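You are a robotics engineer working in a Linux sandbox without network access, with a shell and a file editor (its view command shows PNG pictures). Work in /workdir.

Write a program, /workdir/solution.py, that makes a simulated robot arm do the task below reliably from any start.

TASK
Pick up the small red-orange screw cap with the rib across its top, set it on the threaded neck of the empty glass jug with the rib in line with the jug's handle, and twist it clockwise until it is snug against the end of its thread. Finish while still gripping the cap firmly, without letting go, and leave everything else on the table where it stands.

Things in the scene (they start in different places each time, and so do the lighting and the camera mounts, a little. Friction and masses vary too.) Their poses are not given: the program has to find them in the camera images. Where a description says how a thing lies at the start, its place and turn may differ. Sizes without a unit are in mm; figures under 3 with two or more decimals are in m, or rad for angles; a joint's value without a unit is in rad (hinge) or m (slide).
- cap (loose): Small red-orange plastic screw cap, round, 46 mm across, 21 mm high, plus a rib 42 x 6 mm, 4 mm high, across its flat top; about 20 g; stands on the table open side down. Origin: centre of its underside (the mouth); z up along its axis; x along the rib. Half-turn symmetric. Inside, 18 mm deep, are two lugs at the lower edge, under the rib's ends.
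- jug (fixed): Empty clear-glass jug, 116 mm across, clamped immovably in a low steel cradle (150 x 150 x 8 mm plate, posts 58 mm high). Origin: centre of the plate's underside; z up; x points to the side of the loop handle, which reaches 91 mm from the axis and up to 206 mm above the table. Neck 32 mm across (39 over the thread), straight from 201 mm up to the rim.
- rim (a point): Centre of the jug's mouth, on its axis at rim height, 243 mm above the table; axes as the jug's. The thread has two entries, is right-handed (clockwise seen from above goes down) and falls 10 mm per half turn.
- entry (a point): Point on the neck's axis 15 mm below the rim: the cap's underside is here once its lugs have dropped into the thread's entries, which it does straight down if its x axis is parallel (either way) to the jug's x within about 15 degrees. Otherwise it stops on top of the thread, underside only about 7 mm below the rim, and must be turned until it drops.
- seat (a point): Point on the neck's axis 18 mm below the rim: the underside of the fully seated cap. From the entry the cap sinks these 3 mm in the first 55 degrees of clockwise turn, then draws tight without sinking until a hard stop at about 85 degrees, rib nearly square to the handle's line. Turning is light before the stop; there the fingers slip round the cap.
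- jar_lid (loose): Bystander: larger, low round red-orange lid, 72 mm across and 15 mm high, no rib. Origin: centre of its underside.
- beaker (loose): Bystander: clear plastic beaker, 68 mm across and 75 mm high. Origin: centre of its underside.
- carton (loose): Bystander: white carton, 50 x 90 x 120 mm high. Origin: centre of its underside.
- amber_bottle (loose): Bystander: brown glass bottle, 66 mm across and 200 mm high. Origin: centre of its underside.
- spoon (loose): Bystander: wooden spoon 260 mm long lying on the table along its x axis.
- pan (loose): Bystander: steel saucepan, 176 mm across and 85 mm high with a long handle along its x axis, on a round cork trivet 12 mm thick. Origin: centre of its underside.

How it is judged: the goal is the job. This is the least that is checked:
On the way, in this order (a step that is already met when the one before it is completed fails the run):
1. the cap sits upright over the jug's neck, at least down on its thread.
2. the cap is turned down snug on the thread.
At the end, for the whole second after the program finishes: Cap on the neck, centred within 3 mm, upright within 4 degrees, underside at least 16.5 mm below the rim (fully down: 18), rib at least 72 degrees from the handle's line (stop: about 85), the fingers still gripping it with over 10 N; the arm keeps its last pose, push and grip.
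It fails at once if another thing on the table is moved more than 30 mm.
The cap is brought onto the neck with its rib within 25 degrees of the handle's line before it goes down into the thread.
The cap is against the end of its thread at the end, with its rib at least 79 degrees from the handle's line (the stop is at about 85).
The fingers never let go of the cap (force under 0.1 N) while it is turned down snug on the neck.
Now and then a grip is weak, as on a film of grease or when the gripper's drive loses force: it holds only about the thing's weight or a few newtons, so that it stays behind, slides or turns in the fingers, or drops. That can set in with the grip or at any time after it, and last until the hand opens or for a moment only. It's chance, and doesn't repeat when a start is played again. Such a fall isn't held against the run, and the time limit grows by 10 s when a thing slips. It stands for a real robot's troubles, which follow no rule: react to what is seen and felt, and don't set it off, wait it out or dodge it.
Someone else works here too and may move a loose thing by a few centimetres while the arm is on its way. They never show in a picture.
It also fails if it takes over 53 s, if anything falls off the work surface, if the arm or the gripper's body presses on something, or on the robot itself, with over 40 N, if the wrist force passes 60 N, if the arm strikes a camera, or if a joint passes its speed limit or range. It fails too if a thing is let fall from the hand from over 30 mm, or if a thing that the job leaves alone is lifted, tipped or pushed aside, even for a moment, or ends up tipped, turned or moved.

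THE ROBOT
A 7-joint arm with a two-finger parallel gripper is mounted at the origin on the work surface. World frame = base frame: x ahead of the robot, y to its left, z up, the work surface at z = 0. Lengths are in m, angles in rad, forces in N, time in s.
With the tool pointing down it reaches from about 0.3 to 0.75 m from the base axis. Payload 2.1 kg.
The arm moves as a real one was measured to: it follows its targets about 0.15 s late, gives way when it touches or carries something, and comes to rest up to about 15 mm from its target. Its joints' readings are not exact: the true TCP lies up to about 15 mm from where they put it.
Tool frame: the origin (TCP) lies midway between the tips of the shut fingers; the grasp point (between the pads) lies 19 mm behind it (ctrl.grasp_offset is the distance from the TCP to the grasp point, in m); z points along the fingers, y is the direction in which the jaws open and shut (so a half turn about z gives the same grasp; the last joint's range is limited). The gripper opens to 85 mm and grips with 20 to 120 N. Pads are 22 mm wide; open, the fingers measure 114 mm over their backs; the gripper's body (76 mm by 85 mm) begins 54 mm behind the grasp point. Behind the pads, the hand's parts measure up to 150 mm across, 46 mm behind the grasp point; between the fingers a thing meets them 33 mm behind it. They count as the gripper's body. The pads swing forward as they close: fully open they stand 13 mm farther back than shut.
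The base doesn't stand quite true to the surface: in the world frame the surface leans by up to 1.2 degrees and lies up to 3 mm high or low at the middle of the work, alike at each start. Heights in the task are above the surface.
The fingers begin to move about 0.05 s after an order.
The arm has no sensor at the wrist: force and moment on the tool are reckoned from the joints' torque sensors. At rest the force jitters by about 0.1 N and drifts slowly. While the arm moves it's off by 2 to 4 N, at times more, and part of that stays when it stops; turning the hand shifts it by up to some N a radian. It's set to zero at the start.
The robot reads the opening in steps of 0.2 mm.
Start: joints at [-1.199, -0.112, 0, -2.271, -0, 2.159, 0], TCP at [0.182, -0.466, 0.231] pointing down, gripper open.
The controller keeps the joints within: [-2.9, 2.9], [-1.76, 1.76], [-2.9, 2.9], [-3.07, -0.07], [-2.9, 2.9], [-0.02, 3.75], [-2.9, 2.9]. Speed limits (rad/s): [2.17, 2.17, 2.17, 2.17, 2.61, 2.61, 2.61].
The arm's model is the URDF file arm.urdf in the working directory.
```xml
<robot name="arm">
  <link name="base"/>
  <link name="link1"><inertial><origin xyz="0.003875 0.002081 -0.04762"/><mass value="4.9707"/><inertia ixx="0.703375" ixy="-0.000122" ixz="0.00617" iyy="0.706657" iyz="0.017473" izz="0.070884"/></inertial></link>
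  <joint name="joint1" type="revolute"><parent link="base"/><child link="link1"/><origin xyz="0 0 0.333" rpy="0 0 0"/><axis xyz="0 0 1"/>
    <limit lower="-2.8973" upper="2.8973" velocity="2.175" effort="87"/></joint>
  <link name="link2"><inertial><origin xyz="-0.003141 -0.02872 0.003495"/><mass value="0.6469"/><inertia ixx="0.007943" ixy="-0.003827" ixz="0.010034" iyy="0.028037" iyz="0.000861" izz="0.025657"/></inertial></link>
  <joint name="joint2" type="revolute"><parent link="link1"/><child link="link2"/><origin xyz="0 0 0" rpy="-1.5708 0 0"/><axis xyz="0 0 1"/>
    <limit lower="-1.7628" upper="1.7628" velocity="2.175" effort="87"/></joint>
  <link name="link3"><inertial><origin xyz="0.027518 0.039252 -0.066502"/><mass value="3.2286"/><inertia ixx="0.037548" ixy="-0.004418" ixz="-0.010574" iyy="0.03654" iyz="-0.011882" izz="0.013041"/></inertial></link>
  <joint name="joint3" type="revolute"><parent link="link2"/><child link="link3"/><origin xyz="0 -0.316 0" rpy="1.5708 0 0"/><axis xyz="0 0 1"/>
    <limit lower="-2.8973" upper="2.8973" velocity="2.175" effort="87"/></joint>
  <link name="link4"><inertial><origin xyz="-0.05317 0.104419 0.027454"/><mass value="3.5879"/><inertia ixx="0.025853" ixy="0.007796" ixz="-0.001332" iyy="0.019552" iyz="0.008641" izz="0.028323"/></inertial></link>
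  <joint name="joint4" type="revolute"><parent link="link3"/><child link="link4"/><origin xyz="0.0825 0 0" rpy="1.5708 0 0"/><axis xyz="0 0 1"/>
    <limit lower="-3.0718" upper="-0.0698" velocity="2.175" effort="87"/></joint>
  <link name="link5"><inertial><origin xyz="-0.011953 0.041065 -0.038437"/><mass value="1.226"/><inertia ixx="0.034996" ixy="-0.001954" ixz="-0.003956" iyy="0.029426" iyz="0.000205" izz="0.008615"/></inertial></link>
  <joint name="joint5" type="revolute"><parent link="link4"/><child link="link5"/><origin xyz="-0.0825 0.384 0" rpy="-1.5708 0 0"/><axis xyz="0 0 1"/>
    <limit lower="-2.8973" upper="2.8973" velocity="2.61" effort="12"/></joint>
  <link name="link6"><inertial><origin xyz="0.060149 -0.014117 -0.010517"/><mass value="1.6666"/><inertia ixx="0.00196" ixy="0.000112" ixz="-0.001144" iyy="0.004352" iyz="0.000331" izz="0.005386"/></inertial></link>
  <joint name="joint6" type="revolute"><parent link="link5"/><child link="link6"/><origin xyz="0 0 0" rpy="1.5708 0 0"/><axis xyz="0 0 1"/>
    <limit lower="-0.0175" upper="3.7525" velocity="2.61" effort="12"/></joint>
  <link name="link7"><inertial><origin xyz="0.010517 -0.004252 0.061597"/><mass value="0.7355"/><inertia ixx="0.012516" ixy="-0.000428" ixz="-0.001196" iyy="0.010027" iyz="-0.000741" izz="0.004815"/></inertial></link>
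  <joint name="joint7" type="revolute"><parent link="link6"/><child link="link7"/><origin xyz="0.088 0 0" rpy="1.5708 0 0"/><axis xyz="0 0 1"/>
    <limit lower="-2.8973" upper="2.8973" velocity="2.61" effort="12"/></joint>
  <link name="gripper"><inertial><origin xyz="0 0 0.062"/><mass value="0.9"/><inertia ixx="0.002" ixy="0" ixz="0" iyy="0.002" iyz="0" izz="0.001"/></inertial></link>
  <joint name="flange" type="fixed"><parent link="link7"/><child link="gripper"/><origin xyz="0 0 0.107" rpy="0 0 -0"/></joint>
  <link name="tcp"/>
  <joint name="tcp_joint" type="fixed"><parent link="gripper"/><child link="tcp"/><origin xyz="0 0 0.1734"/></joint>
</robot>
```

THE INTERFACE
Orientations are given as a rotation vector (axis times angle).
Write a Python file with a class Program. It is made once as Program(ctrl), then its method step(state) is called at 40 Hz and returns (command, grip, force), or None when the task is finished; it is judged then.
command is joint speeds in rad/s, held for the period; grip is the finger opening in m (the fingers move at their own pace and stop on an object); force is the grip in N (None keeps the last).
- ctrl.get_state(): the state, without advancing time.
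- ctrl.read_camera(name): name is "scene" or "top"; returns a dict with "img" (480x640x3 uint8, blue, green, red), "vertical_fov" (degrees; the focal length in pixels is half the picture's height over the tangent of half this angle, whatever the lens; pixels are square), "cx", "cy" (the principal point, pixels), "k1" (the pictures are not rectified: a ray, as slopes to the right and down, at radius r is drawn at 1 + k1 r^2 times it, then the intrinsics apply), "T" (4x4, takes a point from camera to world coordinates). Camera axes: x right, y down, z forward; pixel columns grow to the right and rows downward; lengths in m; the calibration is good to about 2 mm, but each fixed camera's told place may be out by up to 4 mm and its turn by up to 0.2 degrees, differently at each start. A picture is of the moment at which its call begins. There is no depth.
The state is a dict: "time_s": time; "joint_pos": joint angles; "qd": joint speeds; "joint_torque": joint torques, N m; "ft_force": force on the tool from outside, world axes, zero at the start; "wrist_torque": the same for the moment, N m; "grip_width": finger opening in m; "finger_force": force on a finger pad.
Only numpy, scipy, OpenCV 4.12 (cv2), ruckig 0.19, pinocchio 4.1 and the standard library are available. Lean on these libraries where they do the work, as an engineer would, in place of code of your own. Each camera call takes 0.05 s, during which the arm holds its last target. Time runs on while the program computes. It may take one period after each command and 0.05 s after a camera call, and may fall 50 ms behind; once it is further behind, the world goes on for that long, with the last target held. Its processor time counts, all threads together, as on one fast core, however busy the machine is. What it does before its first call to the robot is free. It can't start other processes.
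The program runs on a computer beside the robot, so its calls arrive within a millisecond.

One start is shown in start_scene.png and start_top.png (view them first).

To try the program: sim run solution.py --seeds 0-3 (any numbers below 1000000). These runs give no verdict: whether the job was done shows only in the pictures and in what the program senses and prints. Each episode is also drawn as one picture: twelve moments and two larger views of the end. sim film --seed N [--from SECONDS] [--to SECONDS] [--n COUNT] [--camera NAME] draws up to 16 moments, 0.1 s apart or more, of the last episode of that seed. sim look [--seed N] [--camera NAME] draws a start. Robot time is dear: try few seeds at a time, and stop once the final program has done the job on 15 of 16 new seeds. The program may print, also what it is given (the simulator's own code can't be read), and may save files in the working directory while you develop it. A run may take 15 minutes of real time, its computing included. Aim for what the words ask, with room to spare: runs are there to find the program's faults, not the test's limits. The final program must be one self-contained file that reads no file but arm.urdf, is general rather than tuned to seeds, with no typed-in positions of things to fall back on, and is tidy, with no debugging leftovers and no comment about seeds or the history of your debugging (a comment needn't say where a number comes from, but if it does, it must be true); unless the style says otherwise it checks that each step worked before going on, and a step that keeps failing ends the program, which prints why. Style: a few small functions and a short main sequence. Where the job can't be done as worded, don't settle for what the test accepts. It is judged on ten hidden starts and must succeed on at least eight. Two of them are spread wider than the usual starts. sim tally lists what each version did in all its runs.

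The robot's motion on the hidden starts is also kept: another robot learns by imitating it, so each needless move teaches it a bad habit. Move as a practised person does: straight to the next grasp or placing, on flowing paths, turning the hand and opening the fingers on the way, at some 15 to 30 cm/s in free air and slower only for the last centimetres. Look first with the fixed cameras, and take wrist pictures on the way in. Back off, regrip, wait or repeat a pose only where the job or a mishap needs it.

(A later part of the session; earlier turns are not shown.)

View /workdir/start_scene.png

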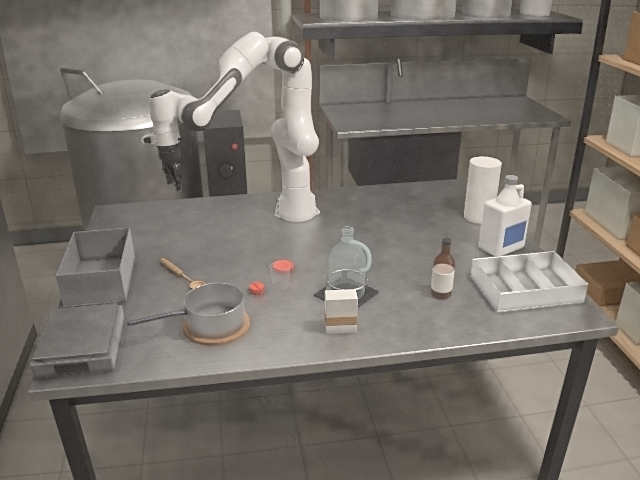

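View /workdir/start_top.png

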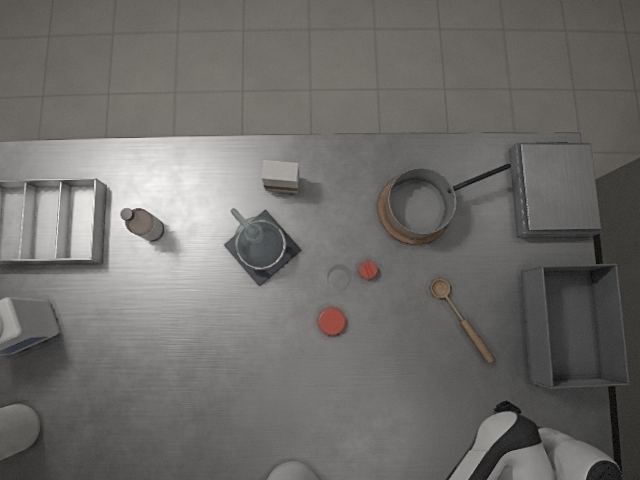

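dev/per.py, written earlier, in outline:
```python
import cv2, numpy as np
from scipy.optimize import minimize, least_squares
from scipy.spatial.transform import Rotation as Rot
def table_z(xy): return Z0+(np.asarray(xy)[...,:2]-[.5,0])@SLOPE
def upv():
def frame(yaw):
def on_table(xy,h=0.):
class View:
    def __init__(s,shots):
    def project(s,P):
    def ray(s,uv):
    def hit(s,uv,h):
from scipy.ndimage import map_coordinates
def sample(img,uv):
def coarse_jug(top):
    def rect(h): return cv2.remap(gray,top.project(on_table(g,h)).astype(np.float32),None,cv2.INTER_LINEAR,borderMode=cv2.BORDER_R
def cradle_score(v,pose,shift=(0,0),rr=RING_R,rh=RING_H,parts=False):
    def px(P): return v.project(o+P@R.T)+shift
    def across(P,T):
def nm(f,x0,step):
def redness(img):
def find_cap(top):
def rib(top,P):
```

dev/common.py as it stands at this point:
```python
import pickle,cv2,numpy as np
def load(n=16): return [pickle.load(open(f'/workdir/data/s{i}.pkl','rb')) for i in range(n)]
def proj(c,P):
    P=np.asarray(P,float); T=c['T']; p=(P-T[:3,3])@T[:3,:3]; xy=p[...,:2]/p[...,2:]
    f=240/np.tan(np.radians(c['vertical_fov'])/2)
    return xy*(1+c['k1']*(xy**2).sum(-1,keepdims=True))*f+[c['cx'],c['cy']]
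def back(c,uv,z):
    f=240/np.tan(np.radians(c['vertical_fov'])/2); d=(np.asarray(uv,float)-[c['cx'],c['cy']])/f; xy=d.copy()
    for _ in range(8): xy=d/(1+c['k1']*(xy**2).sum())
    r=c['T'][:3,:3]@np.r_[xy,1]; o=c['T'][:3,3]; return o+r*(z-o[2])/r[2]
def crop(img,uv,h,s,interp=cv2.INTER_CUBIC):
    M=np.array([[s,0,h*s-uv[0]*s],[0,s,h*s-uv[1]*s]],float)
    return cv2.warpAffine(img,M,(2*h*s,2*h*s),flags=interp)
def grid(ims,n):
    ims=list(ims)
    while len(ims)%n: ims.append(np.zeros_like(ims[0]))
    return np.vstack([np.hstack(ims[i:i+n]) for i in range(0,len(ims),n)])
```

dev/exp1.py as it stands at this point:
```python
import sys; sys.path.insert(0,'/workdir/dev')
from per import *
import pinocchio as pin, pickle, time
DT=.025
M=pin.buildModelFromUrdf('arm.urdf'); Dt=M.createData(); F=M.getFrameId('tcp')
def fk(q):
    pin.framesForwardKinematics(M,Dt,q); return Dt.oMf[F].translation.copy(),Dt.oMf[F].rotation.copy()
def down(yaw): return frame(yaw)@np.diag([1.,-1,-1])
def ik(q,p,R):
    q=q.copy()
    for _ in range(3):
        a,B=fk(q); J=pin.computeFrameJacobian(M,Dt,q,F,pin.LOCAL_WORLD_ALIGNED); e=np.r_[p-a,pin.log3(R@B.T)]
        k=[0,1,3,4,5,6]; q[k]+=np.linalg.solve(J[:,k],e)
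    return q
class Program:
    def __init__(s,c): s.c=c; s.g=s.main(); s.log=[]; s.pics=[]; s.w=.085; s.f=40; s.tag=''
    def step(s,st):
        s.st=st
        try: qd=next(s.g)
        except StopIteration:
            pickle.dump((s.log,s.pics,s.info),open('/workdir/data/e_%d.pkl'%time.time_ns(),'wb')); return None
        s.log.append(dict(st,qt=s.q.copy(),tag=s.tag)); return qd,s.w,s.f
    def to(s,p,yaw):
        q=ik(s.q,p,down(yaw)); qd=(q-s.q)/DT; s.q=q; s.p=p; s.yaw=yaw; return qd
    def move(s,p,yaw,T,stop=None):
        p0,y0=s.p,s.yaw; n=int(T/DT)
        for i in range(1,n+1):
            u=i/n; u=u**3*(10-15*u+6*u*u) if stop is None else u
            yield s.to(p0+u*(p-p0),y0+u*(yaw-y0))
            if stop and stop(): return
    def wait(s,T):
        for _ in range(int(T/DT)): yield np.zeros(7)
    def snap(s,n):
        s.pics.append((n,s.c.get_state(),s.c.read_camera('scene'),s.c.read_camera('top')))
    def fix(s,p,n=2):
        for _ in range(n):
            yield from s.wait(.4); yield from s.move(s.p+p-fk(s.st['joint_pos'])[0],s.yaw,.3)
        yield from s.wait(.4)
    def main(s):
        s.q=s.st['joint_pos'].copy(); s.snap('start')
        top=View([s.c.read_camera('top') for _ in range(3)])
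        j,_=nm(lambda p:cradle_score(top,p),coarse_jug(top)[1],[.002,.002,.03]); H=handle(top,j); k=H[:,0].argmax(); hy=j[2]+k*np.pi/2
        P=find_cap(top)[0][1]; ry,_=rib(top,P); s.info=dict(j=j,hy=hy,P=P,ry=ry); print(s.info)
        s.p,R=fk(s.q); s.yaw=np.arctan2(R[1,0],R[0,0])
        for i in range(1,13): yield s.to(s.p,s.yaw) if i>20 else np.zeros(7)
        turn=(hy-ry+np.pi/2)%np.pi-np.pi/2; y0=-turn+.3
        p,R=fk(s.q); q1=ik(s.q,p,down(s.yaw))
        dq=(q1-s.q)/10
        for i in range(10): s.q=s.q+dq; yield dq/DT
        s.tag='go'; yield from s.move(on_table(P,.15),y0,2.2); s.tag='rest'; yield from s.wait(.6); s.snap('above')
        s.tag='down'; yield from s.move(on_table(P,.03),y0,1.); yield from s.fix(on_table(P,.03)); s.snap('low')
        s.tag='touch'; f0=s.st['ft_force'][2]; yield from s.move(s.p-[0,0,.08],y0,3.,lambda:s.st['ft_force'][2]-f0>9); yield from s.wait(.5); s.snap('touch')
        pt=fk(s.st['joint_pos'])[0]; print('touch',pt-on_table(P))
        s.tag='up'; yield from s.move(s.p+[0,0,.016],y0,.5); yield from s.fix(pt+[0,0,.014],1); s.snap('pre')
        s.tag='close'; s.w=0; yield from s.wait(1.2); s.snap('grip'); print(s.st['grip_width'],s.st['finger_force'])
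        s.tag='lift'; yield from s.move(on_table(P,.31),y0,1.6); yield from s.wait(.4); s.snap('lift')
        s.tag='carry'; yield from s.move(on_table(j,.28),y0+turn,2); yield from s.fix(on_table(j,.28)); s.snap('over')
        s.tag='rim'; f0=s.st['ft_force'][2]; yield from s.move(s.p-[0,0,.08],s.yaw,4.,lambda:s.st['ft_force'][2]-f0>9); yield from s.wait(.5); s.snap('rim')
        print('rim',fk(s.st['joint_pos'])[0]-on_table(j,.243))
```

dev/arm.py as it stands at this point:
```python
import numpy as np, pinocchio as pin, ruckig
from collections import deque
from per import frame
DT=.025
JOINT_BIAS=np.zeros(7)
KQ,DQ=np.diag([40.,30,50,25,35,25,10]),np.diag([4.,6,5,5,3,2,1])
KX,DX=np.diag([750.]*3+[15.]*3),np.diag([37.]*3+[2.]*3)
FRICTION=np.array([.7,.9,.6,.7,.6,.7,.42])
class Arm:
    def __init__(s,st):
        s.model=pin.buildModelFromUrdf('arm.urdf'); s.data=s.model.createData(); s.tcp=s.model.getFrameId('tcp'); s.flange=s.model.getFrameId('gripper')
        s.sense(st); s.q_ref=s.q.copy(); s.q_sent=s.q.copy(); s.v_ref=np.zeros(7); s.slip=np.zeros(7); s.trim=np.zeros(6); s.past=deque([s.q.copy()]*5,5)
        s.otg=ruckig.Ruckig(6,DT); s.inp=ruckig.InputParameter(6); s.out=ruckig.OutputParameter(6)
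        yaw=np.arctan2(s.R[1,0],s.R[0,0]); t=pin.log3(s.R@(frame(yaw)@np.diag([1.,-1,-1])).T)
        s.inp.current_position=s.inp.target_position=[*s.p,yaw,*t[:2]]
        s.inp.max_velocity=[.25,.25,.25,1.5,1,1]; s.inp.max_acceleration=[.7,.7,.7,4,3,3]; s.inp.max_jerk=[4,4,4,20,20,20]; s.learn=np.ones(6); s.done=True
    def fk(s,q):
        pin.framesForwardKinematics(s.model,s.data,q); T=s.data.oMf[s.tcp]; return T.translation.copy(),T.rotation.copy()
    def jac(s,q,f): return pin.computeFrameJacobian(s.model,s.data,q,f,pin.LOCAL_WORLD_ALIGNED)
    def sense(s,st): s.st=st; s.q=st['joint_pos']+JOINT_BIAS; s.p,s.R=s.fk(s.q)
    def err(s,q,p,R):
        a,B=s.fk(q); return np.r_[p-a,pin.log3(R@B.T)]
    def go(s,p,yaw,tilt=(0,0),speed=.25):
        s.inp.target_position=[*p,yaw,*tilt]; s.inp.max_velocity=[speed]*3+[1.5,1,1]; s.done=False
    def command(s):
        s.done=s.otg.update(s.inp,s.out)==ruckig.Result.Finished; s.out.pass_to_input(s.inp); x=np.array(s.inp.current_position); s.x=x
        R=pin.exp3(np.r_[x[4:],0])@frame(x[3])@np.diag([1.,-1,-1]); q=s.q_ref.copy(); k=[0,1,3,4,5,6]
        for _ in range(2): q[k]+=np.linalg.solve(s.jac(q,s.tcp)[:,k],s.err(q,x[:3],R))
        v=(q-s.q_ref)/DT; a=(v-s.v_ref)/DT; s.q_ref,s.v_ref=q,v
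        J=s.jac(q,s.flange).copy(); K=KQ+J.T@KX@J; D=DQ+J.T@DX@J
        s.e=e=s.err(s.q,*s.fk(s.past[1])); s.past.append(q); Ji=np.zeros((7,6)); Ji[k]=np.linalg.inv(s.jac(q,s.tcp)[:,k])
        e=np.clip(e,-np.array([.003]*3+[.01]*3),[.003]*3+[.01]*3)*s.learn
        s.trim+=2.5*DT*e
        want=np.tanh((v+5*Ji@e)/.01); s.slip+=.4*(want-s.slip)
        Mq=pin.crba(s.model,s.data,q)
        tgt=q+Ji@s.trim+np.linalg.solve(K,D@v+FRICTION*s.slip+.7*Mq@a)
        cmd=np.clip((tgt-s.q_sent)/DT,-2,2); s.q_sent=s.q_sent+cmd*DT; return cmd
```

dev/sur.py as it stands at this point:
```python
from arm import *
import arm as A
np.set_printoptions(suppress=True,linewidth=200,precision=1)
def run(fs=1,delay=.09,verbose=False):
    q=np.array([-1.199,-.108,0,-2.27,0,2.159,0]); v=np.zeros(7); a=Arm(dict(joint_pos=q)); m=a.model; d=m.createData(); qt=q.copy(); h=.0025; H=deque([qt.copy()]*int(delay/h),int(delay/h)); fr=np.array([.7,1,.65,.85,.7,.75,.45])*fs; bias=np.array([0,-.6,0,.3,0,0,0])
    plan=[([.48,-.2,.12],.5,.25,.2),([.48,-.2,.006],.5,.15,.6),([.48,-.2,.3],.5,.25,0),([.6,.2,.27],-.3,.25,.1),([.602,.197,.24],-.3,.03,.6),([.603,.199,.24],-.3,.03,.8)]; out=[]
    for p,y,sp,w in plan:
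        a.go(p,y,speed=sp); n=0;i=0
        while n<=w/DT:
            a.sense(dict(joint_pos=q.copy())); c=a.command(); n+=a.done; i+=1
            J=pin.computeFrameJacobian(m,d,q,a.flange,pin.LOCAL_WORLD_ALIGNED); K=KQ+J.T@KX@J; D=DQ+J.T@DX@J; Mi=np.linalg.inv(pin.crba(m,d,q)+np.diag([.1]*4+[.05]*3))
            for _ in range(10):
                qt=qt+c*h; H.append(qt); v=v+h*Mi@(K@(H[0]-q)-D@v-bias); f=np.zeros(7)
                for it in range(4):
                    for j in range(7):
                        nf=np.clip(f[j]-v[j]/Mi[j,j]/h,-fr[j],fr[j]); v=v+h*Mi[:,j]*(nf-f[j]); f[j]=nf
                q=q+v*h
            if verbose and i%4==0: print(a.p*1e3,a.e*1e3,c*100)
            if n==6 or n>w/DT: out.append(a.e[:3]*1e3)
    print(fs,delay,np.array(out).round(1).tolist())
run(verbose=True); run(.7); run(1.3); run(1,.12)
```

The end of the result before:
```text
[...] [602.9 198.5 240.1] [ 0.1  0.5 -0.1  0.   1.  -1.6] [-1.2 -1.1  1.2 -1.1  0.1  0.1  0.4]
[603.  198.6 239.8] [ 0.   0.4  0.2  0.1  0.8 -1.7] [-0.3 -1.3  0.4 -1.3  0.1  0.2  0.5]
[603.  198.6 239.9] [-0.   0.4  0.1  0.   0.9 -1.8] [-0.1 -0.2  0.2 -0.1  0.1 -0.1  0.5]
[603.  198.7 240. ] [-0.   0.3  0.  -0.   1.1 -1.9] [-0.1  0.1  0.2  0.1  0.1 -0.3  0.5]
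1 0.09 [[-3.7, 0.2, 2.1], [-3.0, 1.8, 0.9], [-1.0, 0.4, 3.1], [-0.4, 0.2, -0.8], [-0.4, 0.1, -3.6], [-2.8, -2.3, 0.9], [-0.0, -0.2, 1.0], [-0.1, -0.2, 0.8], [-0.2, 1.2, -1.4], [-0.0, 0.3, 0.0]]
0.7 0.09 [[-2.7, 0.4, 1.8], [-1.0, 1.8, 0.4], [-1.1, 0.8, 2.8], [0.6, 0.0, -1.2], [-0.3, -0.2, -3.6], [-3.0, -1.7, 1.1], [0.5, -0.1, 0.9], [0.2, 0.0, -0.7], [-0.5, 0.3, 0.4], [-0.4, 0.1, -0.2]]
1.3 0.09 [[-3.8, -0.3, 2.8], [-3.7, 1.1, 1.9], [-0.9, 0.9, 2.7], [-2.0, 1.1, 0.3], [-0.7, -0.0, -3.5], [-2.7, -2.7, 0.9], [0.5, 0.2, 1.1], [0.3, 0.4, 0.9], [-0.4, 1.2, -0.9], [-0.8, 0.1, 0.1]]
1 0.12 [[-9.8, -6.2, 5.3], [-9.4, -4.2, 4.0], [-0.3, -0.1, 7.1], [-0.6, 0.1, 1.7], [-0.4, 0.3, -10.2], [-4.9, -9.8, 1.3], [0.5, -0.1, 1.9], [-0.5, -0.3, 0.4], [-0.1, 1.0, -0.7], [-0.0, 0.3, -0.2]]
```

```bash
cd /workdir; sed -i 's/s.trim+=2.5\*DT\*e/s.trim+=3*DT*e\/(1+(np.linalg.norm(s.inp.current_velocity[:3])\/.08)**2)/; s/+.7\*Mq@a/+(Mq+.1*np.eye(7))@a/' dev/arm.py; sed -i 's/run(verbose=True)/run()/' dev/sur.py; python3 dev/sur.py
cat > dev/exp2.py <<'E'
import sys; sys.path.insert(0,'/workdir/dev')
from per import *
from arm import *
import pickle,time
np.seterr(all='ignore')
class Program:
    def __init__(s,c): s.c=c; s.a=None; s.log=[]; s.pics=[]; s.w=.085; s.f=40; s.tag=''
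    def step(s,st):
        if s.a is None: s.a=Arm(st); s.g=s.main()
        s.a.sense(st)
        try: next(s.g)
        except StopIteration:
            pickle.dump((s.log,s.pics,s.info),open('/workdir/data/e_%d.pkl'%time.time_ns(),'wb')); return None
        c=s.a.command(); s.log.append(dict(st,qt=s.a.q_sent.copy(),tag=s.tag,x=s.a.x,e=s.a.e,trim=s.a.trim.copy())); return c,s.w,s.f
    def move(s,p,yaw,tilt=(0,0),speed=.25,w=.25,stop=None):
        s.a.go(p,yaw,tilt,speed)
        while not s.a.done:
            yield
            if stop and stop(): return
        for _ in range(int(w/DT)): yield
    def snap(s,n): s.pics.append((n,s.c.get_state(),s.c.read_camera('scene'),s.c.read_camera('top')))
    def main(s):
        s.snap('start'); a=s.a
        P=find_cap(View([s.pics[0][3]]))[0][1]; s.info=dict(P=P)
        yield from s.move(on_table(P,.15)-[.14,0,0],.1); s.snap('near')
        P=find_cap(View([s.pics[-1][3]]))[0][1]; s.info['P2']=P; P=P-[0,.008,0]
        yield from s.move(on_table(P,.15),.1); s.snap('above')
        yield from s.move(on_table(P,.02),.1); s.snap('low')
        s.tag='touch'; f0=a.st['ft_force'][2]; a.learn[2]=0
        yield from s.move(on_table(P,-.03),.1,speed=.02,stop=lambda:a.st['ft_force'][2]-f0>6); s.info['touch']=a.q.copy(); z=a.p[2]; print(a.p-on_table(P))
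        s.tag='up'; yield from s.move([*P[:2],z+.013],.1,w=.1); a.learn[2]=1; s.w=0
        for _ in range(30): yield
        s.snap('grip'); print(a.st['grip_width']); s.tag='tour'
        yield from s.move(on_table(P,.15),.1); s.snap('hold')
        yield from s.move(on_table(P,.33),.1); s.snap('hold')
        for p,y,t in [((.38,-.3,.3),.1,0),((.6,-.3,.2),.1,0),((.6,-.15,.33),.1,0),((.6,-.15,.33),.1,-.7),((.62,.0,.33),.1,-.7),((.66,.05,.3),.1,0),((.66,.05,.3),.8,0),((.63,.27,.3),-.6,0),((.63,.27,.3),.1,0),((.6,.25,.33),.1,-.7),((.5,.25,.3),.1,0),((.38,.2,.3),.1,0),((.38,.2,.3),1.,0),((.45,.03,.3),.1,0),((.45,.03,.3),-1.2,0),((.5,.1,.33),.1,-.6)]:
            yield from s.move(p,y,(0,t)); s.snap('hold')
E
sim run dev/exp2.py --seeds 4-7
```

```text
1 0.09 [[-0.4, -0.4, 1.6], [-0.5, -0.3, 1.3], [-0.1, -0.2, 0.3], [-0.2, -0.0, 0.2], [-0.8, 0.7, -0.9], [-0.8, -0.4, 0.3], [0.0, 0.3, 0.5], [0.0, 0.3, 0.5], [0.0, -0.1, -0.8], [0.0, -0.1, 0.0]]
0.7 0.09 [[-1.4, 0.4, 1.3], [-0.2, 0.2, 0.3], [-0.4, 0.3, 1.2], [-0.1, 0.2, -0.7], [0.3, -0.2, -1.2], [-1.3, -1.0, 0.3], [0.4, 0.0, 0.6], [-0.2, -0.0, -0.1], [0.5, 0.4, -0.6], [0.2, 0.2, 0.3]]
1.3 0.09 [[0.6, -0.6, 0.8], [0.4, -0.6, 0.6], [0.3, -0.5, 0.6], [-0.1, -0.3, 0.4], [-2.6, 1.2, -0.3], [-0.4, 0.2, -0.1], [-0.3, -0.5, 1.5], [-0.5, -0.4, 0.5], [0.3, 1.6, -0.0], [0.1, 0.1, -0.5]]
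1 0.12 [[-1.1, -1.1, 2.3], [-1.1, -1.1, 2.3], [0.2, -0.4, 1.5], [-0.2, -0.1, 0.9], [-1.0, 0.7, -1.4], [-1.7, -1.4, 0.0], [-0.1, 0.2, 1.4], [-0.3, 0.3, 0.9], [0.3, 0.0, -1.5], [0.3, -0.2, 0.3]]
seed 4: ran (38.35 s)
  peaks (forces smoothed over 0.04 s; joint_speed as a share of its limit): {'wrist_N': 8.27, 'joint_speed': 0.7}
  printed:
    [ 9.59575498e-05 -1.40985344e-04 -7.86495998e-03]
    0.044121
seed 5: ran (37.04 s, 0.07 s of it while the program computed)
  peaks (forces smoothed over 0.04 s; joint_speed as a share of its limit): {'wrist_N': 9.5, 'joint_speed': 0.7}
  printed:
    [ 0.00013962 -0.00029145 -0.0055872 ]
    0.045045
seed 6: ran (37.18 s)
  peaks (forces smoothed over 0.04 s; joint_speed as a share of its limit): {'wrist_N': 6.61, 'joint_speed': 0.7}
  printed:
    [-4.82073094e-05 -1.96421299e-04 -4.95641059e-03]
    0.044352
seed 7: ran (38.15 s)
  peaks (forces smoothed over 0.04 s; joint_speed as a share of its limit): {'wrist_N': 6.31, 'joint_speed': 0.7}
  printed:
    [ 0.0001093   0.00011121 -0.00671358]
    0.045045
seed 4 drawn, picture: /workdir/pics/film_24_4.png
seed 5 drawn, picture: /workdir/pics/film_24_5.png
seed 6 drawn, picture: /workdir/pics/film_24_6.png
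seed 7 drawn, picture: /workdir/pics/film_24_7.png
4 run
```

```bash
cd /workdir; mkdir -p data/e2; mv data/e_*.pkl data/e2/; cat > dev/v2.py <<'E'
from common import *
import glob
from exp1 import fk
np.set_printoptions(suppress=True,linewidth=200)
A=[];B=[]
fs=sorted(glob.glob('data/e2/e_*.pkl'))
for f in fs[:2]:
    log,pics,info=pickle.load(open(f,'rb'))
    for n,st,s,t in pics[3:]:
        p,R=fk(st['joint_pos'])
        for c,L,h,k in((s,A,16,6),(t,B,32,3)):
            uv=proj(c,p); im=crop(c['img'],uv,h,k); cv2.drawMarker(im,(96,96),(0,255,0),0,10); L.append(im)
cv2.imwrite('dev/a.png',np.vstack([grid(A,10),grid(B,10)]))
for l in log[:420:5]:
    print('%5.2f %6s'%(l['time_s'],l['tag']),(l['x'][:3]*1e3).round(),(l['e']*1e3).round(1),(l['trim'][:3]*1e3).round(1),l['ft_force'].round(1),round(l['grip_width']*1e3,1))
E
python3 dev/v2.py
```

View /workdir/dev/a.png

```text
 0.00        [ 182. -466.  230.] [ 0.  0.  0.  0.  0. -0.] [0. 0. 0.] [0. 0. 0.] 85.5
 0.23        [ 184. -464.  228.] [ 0.1  0.1 -0.1 -0.1 -0.   0.4] [ 0.  0. -0.] [ 0.2 -0.1  0.1] 85.0
 0.35        [ 193. -453.  222.] [ 1.5  1.  -0.3 -1.8 -0.8  3.9] [ 0.1  0.1 -0. ] [-1.  -1.4  1. ] 85.0
 0.47        [ 204. -431.  217.] [ 0.7  2.1  2.1 -4.1 -1.9 -1.1] [0.2 0.1 0. ] [ 0.3 -1.3  0. ] 85.0
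 0.60        [ 215. -401.  211.] [-1.1  2.1  3.3 -6.1 -3.2 -3.6] [0.1 0.2 0.1] [ 1.9 -2.  -0.1] 85.0
 0.72        [ 227. -370.  206.] [-1.6  1.2  2.4 -6.1 -3.7 -2.9] [0.1 0.3 0.2] [ 1.5 -2.3 -1.2] 85.0
 0.85        [ 238. -339.  200.] [-1.1  0.4  1.2 -4.8 -3.5 -2.6] [0.1 0.3 0.2] [ 1.1 -0.6  0.4] 85.0
 0.97        [ 249. -307.  195.] [-0.5  0.1  0.9 -3.9 -3.4 -2.2] [0.  0.3 0.3] [ 1.9 -1.4  0.7] 85.0
 1.10        [ 261. -276.  189.] [-0.3 -0.   1.1 -3.5 -3.6 -1.8] [0.  0.3 0.3] [ 1.3 -2.3  0.4] 85.0
 1.23        [ 272. -245.  184.] [-0.3 -0.1  1.2 -3.1 -3.8 -1.5] [0.  0.3 0.3] [ 2.2 -1.7 -0. ] 85.0
 1.35        [ 283. -214.  178.] [-0.2 -0.1  1.1 -2.6 -3.8 -1.2] [0.  0.3 0.4] [ 2.1 -2.1  0.7] 85.0
 1.48        [ 294. -182.  173.] [-0.1 -0.1  0.9 -1.9 -3.5 -0.9] [0.  0.3 0.4] [ 2.3 -1.8  0.2] 85.0
 1.60        [ 306. -151.  167.] [ 0.  -0.1  0.8 -1.2 -3.  -0.6] [0.  0.3 0.4] [ 2.9 -2.2  0.3] 85.0
 1.73        [ 317. -123.  162.] [ 0.1 -0.1  0.6 -0.5 -2.2 -0.5] [0.  0.3 0.4] [ 3.8 -2.1  0.3] 85.0
 1.85        [ 328. -103.  156.] [ 0.3 -0.7 -0.1  0.4  0.1 -2.6] [0.  0.2 0.5] [ 3.6 -0.7  0.3] 85.0
 1.98        [336. -95. 151.] [ 0.8 -0.9  0.4  1.   2.5 -2.9] [0.1 0.1 0.5] [ 4.2 -0.1 -0.2] 85.0
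 2.10        [337. -94. 150.] [ 0.8 -0.7  1.5  0.2  0.3  0.8] [ 0.4 -0.2  0.8] [ 4.1 -0.7  0.6] 85.0
 2.23        [337. -94. 150.] [ 0.2 -0.1  1.5 -0.3 -1.1  2.5] [ 0.6 -0.3  1.5] [ 2.8 -0.4  0.8] 85.0
 2.35        [337. -94. 150.] [-0.5  0.1  0.9  0.1  0.4  2.5] [ 0.5 -0.3  1.9] [ 2.7 -0.1  0.6] 85.0
 2.58        [338. -94. 150.] [-0.9  0.2  0.1  0.7  2.6  2.5] [ 0.2 -0.2  2. ] [2.9 0.3 0. ] 85.0
 2.70        [347. -95. 150.] [ 0.3 -0.3 -0.3  0.8  3.1  1.8] [ 0.1 -0.2  2. ] [ 1.4  0.8 -0.2] 85.0
 2.83        [367. -96. 150.] [ 1.8  0.5 -1.8  0.8  2.9 -0.2] [ 0.2 -0.2  1.9] [2.3 0.1 1. ] 85.0
 2.95        [395. -97. 150.] [ 1.4  1.  -3.3  1.2  4.8 -3.3] [ 0.3 -0.2  1.8] [ 2.1 -1.1 -0. ] 85.0
 3.08        [426. -98. 150.] [ 0.3  0.8 -3.6  1.2  4.8 -4.2] [ 0.3 -0.2  1.7] [3.3 0.  0.3] 85.0
 3.20        [453. -99. 150.] [-1.3  0.9 -2.6  1.5  6.5 -4.9] [ 0.3 -0.1  1.5] [ 4.3 -0.7 -0. ] 85.0
 3.33        [ 470. -100.  150.] [-2.6  1.1 -0.8  1.7  7.6 -5.4] [0.  0.  1.4] [ 5.4 -0.6  1.7] 85.0
 3.45        [ 476. -101.  150.] [-2.4  1.   0.8  1.2  5.5 -5.4] [-0.7  0.3  1.5] [ 5.4 -0.9  0.2] 85.0
 3.58        [ 476. -101.  150.] [-1.5  0.5  1.1  0.7  3.5 -4.7] [-1.4  0.6  1.9] [ 4.5 -0.2  0. ] 85.0
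 3.70        [ 476. -101.  150.] [-0.7  0.2  1.2  0.3  1.3 -2.7] [-1.8  0.7  2.3] [ 4.3 -0.1 -0.1] 85.0
 3.83        [ 476. -101.  150.] [-0.3  0.2  0.8  0.   0.2 -1.5] [-2.   0.8  2.7] [4.4 0.3 0.3] 85.0
 4.05        [ 476. -101.  148.] [-0.3  0.1 -0.4  0.2  1.  -1.4] [-2.   0.8  2.6] [ 4.7  0.1 -0.2] 85.0
 4.17        [ 476. -101.  137.] [ 0.7 -0.  -2.1 -0.5 -2.4 -1.5] [-2.   0.9  2.4] [ 3.8 -0.7  1.7] 85.0
 4.30        [ 476. -101.  115.] [ 1.8 -0.3 -3.1 -1.1 -5.1 -1.4] [-1.9  0.8  2.2] [ 5.1 -1.9  2.2] 85.0
 4.42        [ 476. -101.   86.] [ 2.  -0.4 -2.  -1.  -4.6 -1.5] [-1.9  0.8  2.1] [5.  0.2 2.5] 85.0
 4.55        [ 476. -101.   56.] [ 1.9 -0.3 -0.6 -1.1 -5.4 -1.4] [-1.8  0.8  2.1] [ 4.4 -0.2  1.2] 85.0
 4.67        [ 476. -101.   34.] [ 1.6 -0.2  0.4 -1.4 -6.5 -1.4] [-1.7  0.8  2.1] [ 5.   0.3 -0.1] 85.0
 4.80        [ 476. -101.   22.] [ 2.3 -0.4  0.9 -1.5 -7.2 -1.5] [-1.3  0.7  2.3] [ 4.5 -1.6  0.1] 85.0
 4.92        [ 476. -101.   20.] [ 1.8 -0.3  0.  -1.4 -6.5 -1.5] [-0.5  0.6  2.4] [5.2 0.4 0.5] 85.0
 5.05        [ 476. -101.   20.] [ 0.8 -0.1 -1.1 -0.8 -3.7 -1.5] [-0.1  0.6  2.1] [4.2 0.3 0.6] 85.0
 5.17        [ 476. -101.   20.] [ 0.2  0.1 -1.3 -0.3 -1.5 -1.5] [0.1 0.6 1.7] [3.9 0.7 0.1] 85.0
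 5.40  touch [ 476. -101.   20.] [-0.1  0.1 -0.8 -0.  -0.2 -1.1] [0.1 0.6 1.5] [4.1 0.6 0.6] 85.0
 5.53  touch [ 476. -101.   17.] [ 0.1  0.1 -1.  -0.1 -0.6 -1. ] [0.1 0.6 1.5] [4.2 0.1 1.3] 85.0
 5.65  touch [ 476. -101.   15.] [ 0.1  0.1 -0.9  0.   0.1 -1. ] [0.1 0.7 1.5] [ 4.2 -0.2  0.3] 85.0
 5.78  touch [ 476. -101.   12.] [ 0.2  0.  -0.5  0.1  0.6 -1.1] [0.2 0.7 1.5] [4.  0.1 0.6] 85.0
 5.90  touch [ 476. -101.   10.] [ 0.4  0.  -0.4  0.2  0.9 -1. ] [0.3 0.7 1.5] [ 4.2 -0.2  1.5] 85.0
 6.03  touch [ 476. -101.    7.] [ 0.3  0.  -0.5  0.2  0.9 -1. ] [0.4 0.7 1.5] [ 4.5 -0.1  0.8] 85.0
 6.15  touch [ 476. -101.    5.] [ 0.1  0.1 -0.7  0.2  0.6 -1. ] [0.5 0.7 1.5] [ 4.7 -0.8  0.3] 85.0
 6.28  touch [ 476. -101.    2.] [-0.   0.1 -0.7  0.1  0.3 -0.9] [0.4 0.8 1.5] [ 4.8 -1.   1.9] 85.0
 6.40  touch [ 476. -101.   -0.] [ 0.1  0.1 -0.5  0.   0.1 -0.7] [0.5 0.8 1.5] [ 4.2 -2.1  2.2] 85.0
 6.53  touch [ 476. -101.   -3.] [ 0.2  0.1 -0.6  0.   0.1 -0.8] [0.5 0.8 1.5] [ 4.4 -0.9  2.2] 85.0
 6.65  touch [ 476. -101.   -5.] [ 0.1  0.1 -0.7  0.   0.1 -0.7] [0.6 0.9 1.5] [ 4.5 -1.7  2.1] 85.0
 6.78  touch [ 476. -101.   -8.] [-0.1  0.1 -0.7  0.   0.1 -0.7] [0.6 0.9 1.5] [ 5.2 -1.   1.8] 85.0
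 6.90  touch [ 476. -101.  -10.] [-0.   0.1 -0.6  0.  -0.  -0.7] [0.5 0.9 1.5] [ 5.8 -1.2  1.6] 85.0
 7.03     up [ 476. -101.  -11.] [-0.2  0.1 -2.8  0.2  0.7  3.2] [0.5 1.  1.5] [ 2.8 -0.8  6.5] 85.0
 7.15     up [ 476. -101.   -6.] [-0.3  0.1 -3.2  0.2  1.   3.2] [0.4 1.  1.5] [ 3.8 -1.1  2.2] 85.0
 7.28     up [ 476. -101.    2.] [-1.8  0.4  0.3  1.1  5.   3.2] [0.2 1.1 1.5] [ 5.  -0.9 -0.3] 85.0
 7.40     up [ 476. -101.    5.] [-2.8  0.6  1.9  1.3  6.   3.2] [-0.7  1.3  1.5] [ 4.6  0.1 -1.1] 85.0
 7.53     up [ 476. -101.    5.] [-2.7  0.6  1.4  1.1  5.3  3.2] [-1.8  1.5  1.5] [ 4.2 -0.6 -1.7] 85.0
 7.65     up [ 476. -101.    5.] [-1.4  0.3  1.6  0.5  2.5  3.3] [-2.5  1.7  1.8] [ 4.5 -0.7 -2. ] 85.0
 7.78     up [ 476. -101.    5.] [-0.5  0.2  1.5  0.2  0.8  3.2] [-2.8  1.8  2.4] [ 5.2 -0.6 -2.3] 69.3
 7.90     up [ 476. -101.    5.] [-0.2  0.1  0.8  0.  -0.1  3.2] [-2.9  1.8  2.8] [ 5.9 -0.1 -2.2] 51.1
 8.03     up [ 476. -101.    5.] [-0.9  0.2 -0.7  0.5  2.   3.2] [-3.2  1.9  2.8] [ 5.4  0.3 -1.8] 44.1
 8.15     up [ 476. -101.    5.] [-0.4  0.1 -0.6  0.3  1.5  3.2] [-3.4  1.9  2.5] [ 5.5  0.5 -2.2] 44.1
 8.28     up [ 476. -101.    5.] [-0.2  0.1 -0.5  0.3  1.1  3.2] [-3.5  2.   2.3] [ 5.9  0.6 -1.8] 44.1
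 8.50   tour [ 476. -101.    5.] [-0.2  0.1 -0.5  0.3  1.1  3.3] [-3.6  2.   2.1] [ 5.8  0.7 -1.9] 44.1
 8.62   tour [ 476. -101.   10.] [-0.2  0.1  0.1  0.2  1.   3.2] [-3.6  2.   2. ] [ 6.   0.5 -2.1] 44.1
 8.75   tour [ 476. -101.   26.] [ 0.6 -0.1  2.6 -0.7 -3.5  2.7] [-3.6  2.   2.2] [ 4.1 -1.2 -3.9] 44.1
 8.88   tour [ 476. -101.   51.] [ 0.2  0.   2.9 -1.2 -5.8  2.5] [-3.6  2.   2.3] [ 5.  -0.2 -2.1] 44.1
 9.00   tour [ 476. -101.   82.] [-0.3  0.1  1.1 -1.3 -6.   2.5] [-3.6  2.   2.4] [ 5.  -0.3 -2.6] 44.1
 9.12   tour [ 476. -101.  112.] [ 0.8 -0.1 -0.7 -0.9 -4.4  2.4] [-3.6  2.   2.4] [ 4.   0.1 -1.4] 44.1
 9.25   tour [ 476. -101.  135.] [ 2.  -0.4 -1.5 -0.7 -3.1  2.4] [-3.4  2.   2.3] [ 3.9 -0.7 -1.1] 44.1
 9.38   tour [ 476. -101.  147.] [ 2.  -0.4 -1.9 -0.2 -1.1  2.5] [-3.1  1.9  2. ] [ 4.4 -0.8 -0.3] 44.1
 9.50   tour [ 476. -101.  150.] [ 2.  -0.4 -0.9 -0.1 -0.3  2.4] [-2.4  1.8  1.5] [ 4.4 -0.8 -0.1] 44.1
 9.62   tour [ 476. -101.  150.] [ 2.  -0.4  0.3 -0.1 -0.5  2. ] [-1.6  1.6  1.5] [ 4.8 -1.  -0.7] 44.1
 9.75   tour [ 476. -101.  150.] [ 1.5 -0.3  0.3 -0.1 -0.3  1.7] [-0.9  1.5  1.6] [ 4.9 -1.  -0.9] 44.1
 9.97   tour [ 476. -101.  150.] [-0.   0.  -0.2  0.3  1.3  1.6] [-0.7  1.5  1.6] [ 4.8 -0.8 -0.5] 44.1
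10.10   tour [ 476. -101.  155.] [-0.3  0.1  0.3  0.2  1.2  1.6] [-0.7  1.5  1.6] [ 4.4 -0.4 -1.3] 44.1
10.22   tour [ 476. -101.  171.] [-0.5  0.2  2.  -0.6 -2.8  1.6] [-0.8  1.5  1.8] [ 4.6  0.  -3.1] 44.1
10.35   tour [ 476. -101.  196.] [-1.   0.2  1.9 -1.1 -5.2  1.6] [-0.8  1.5  1.9] [ 4.3 -0.4 -3.2] 44.1
10.47   tour [ 476. -101.  227.] [-1.2  0.3  0.3 -1.1 -5.2  1.7] [-0.9  1.5  1.9] [ 4.5 -0.2 -1. ] 44.1
10.60   tour [ 476. -101.  258.] [-0.9  0.2 -1.2 -0.8 -3.5  1.6] [-0.9  1.5  1.9] [ 3.9  0.1 -1.4] 44.1
10.72   tour [ 476. -101.  289.] [-0.3  0.1 -1.1 -0.6 -2.9  1.7] [-0.9  1.5  1.8] [ 3.5 -0.  -2.5] 44.1
10.85   tour [ 476. -101.  313.] [-0.3  0.1 -1.  -0.5 -2.2  1.6] [-0.9  1.5  1.8] [ 4.2 -0.2 -0.6] 44.1
10.97   tour [ 476. -101.  326.] [-0.5  0.2 -1.1 -0.2 -0.8  1.6] [-1.   1.5  1.6] [ 5.   0.  -0.3] 44.1
```

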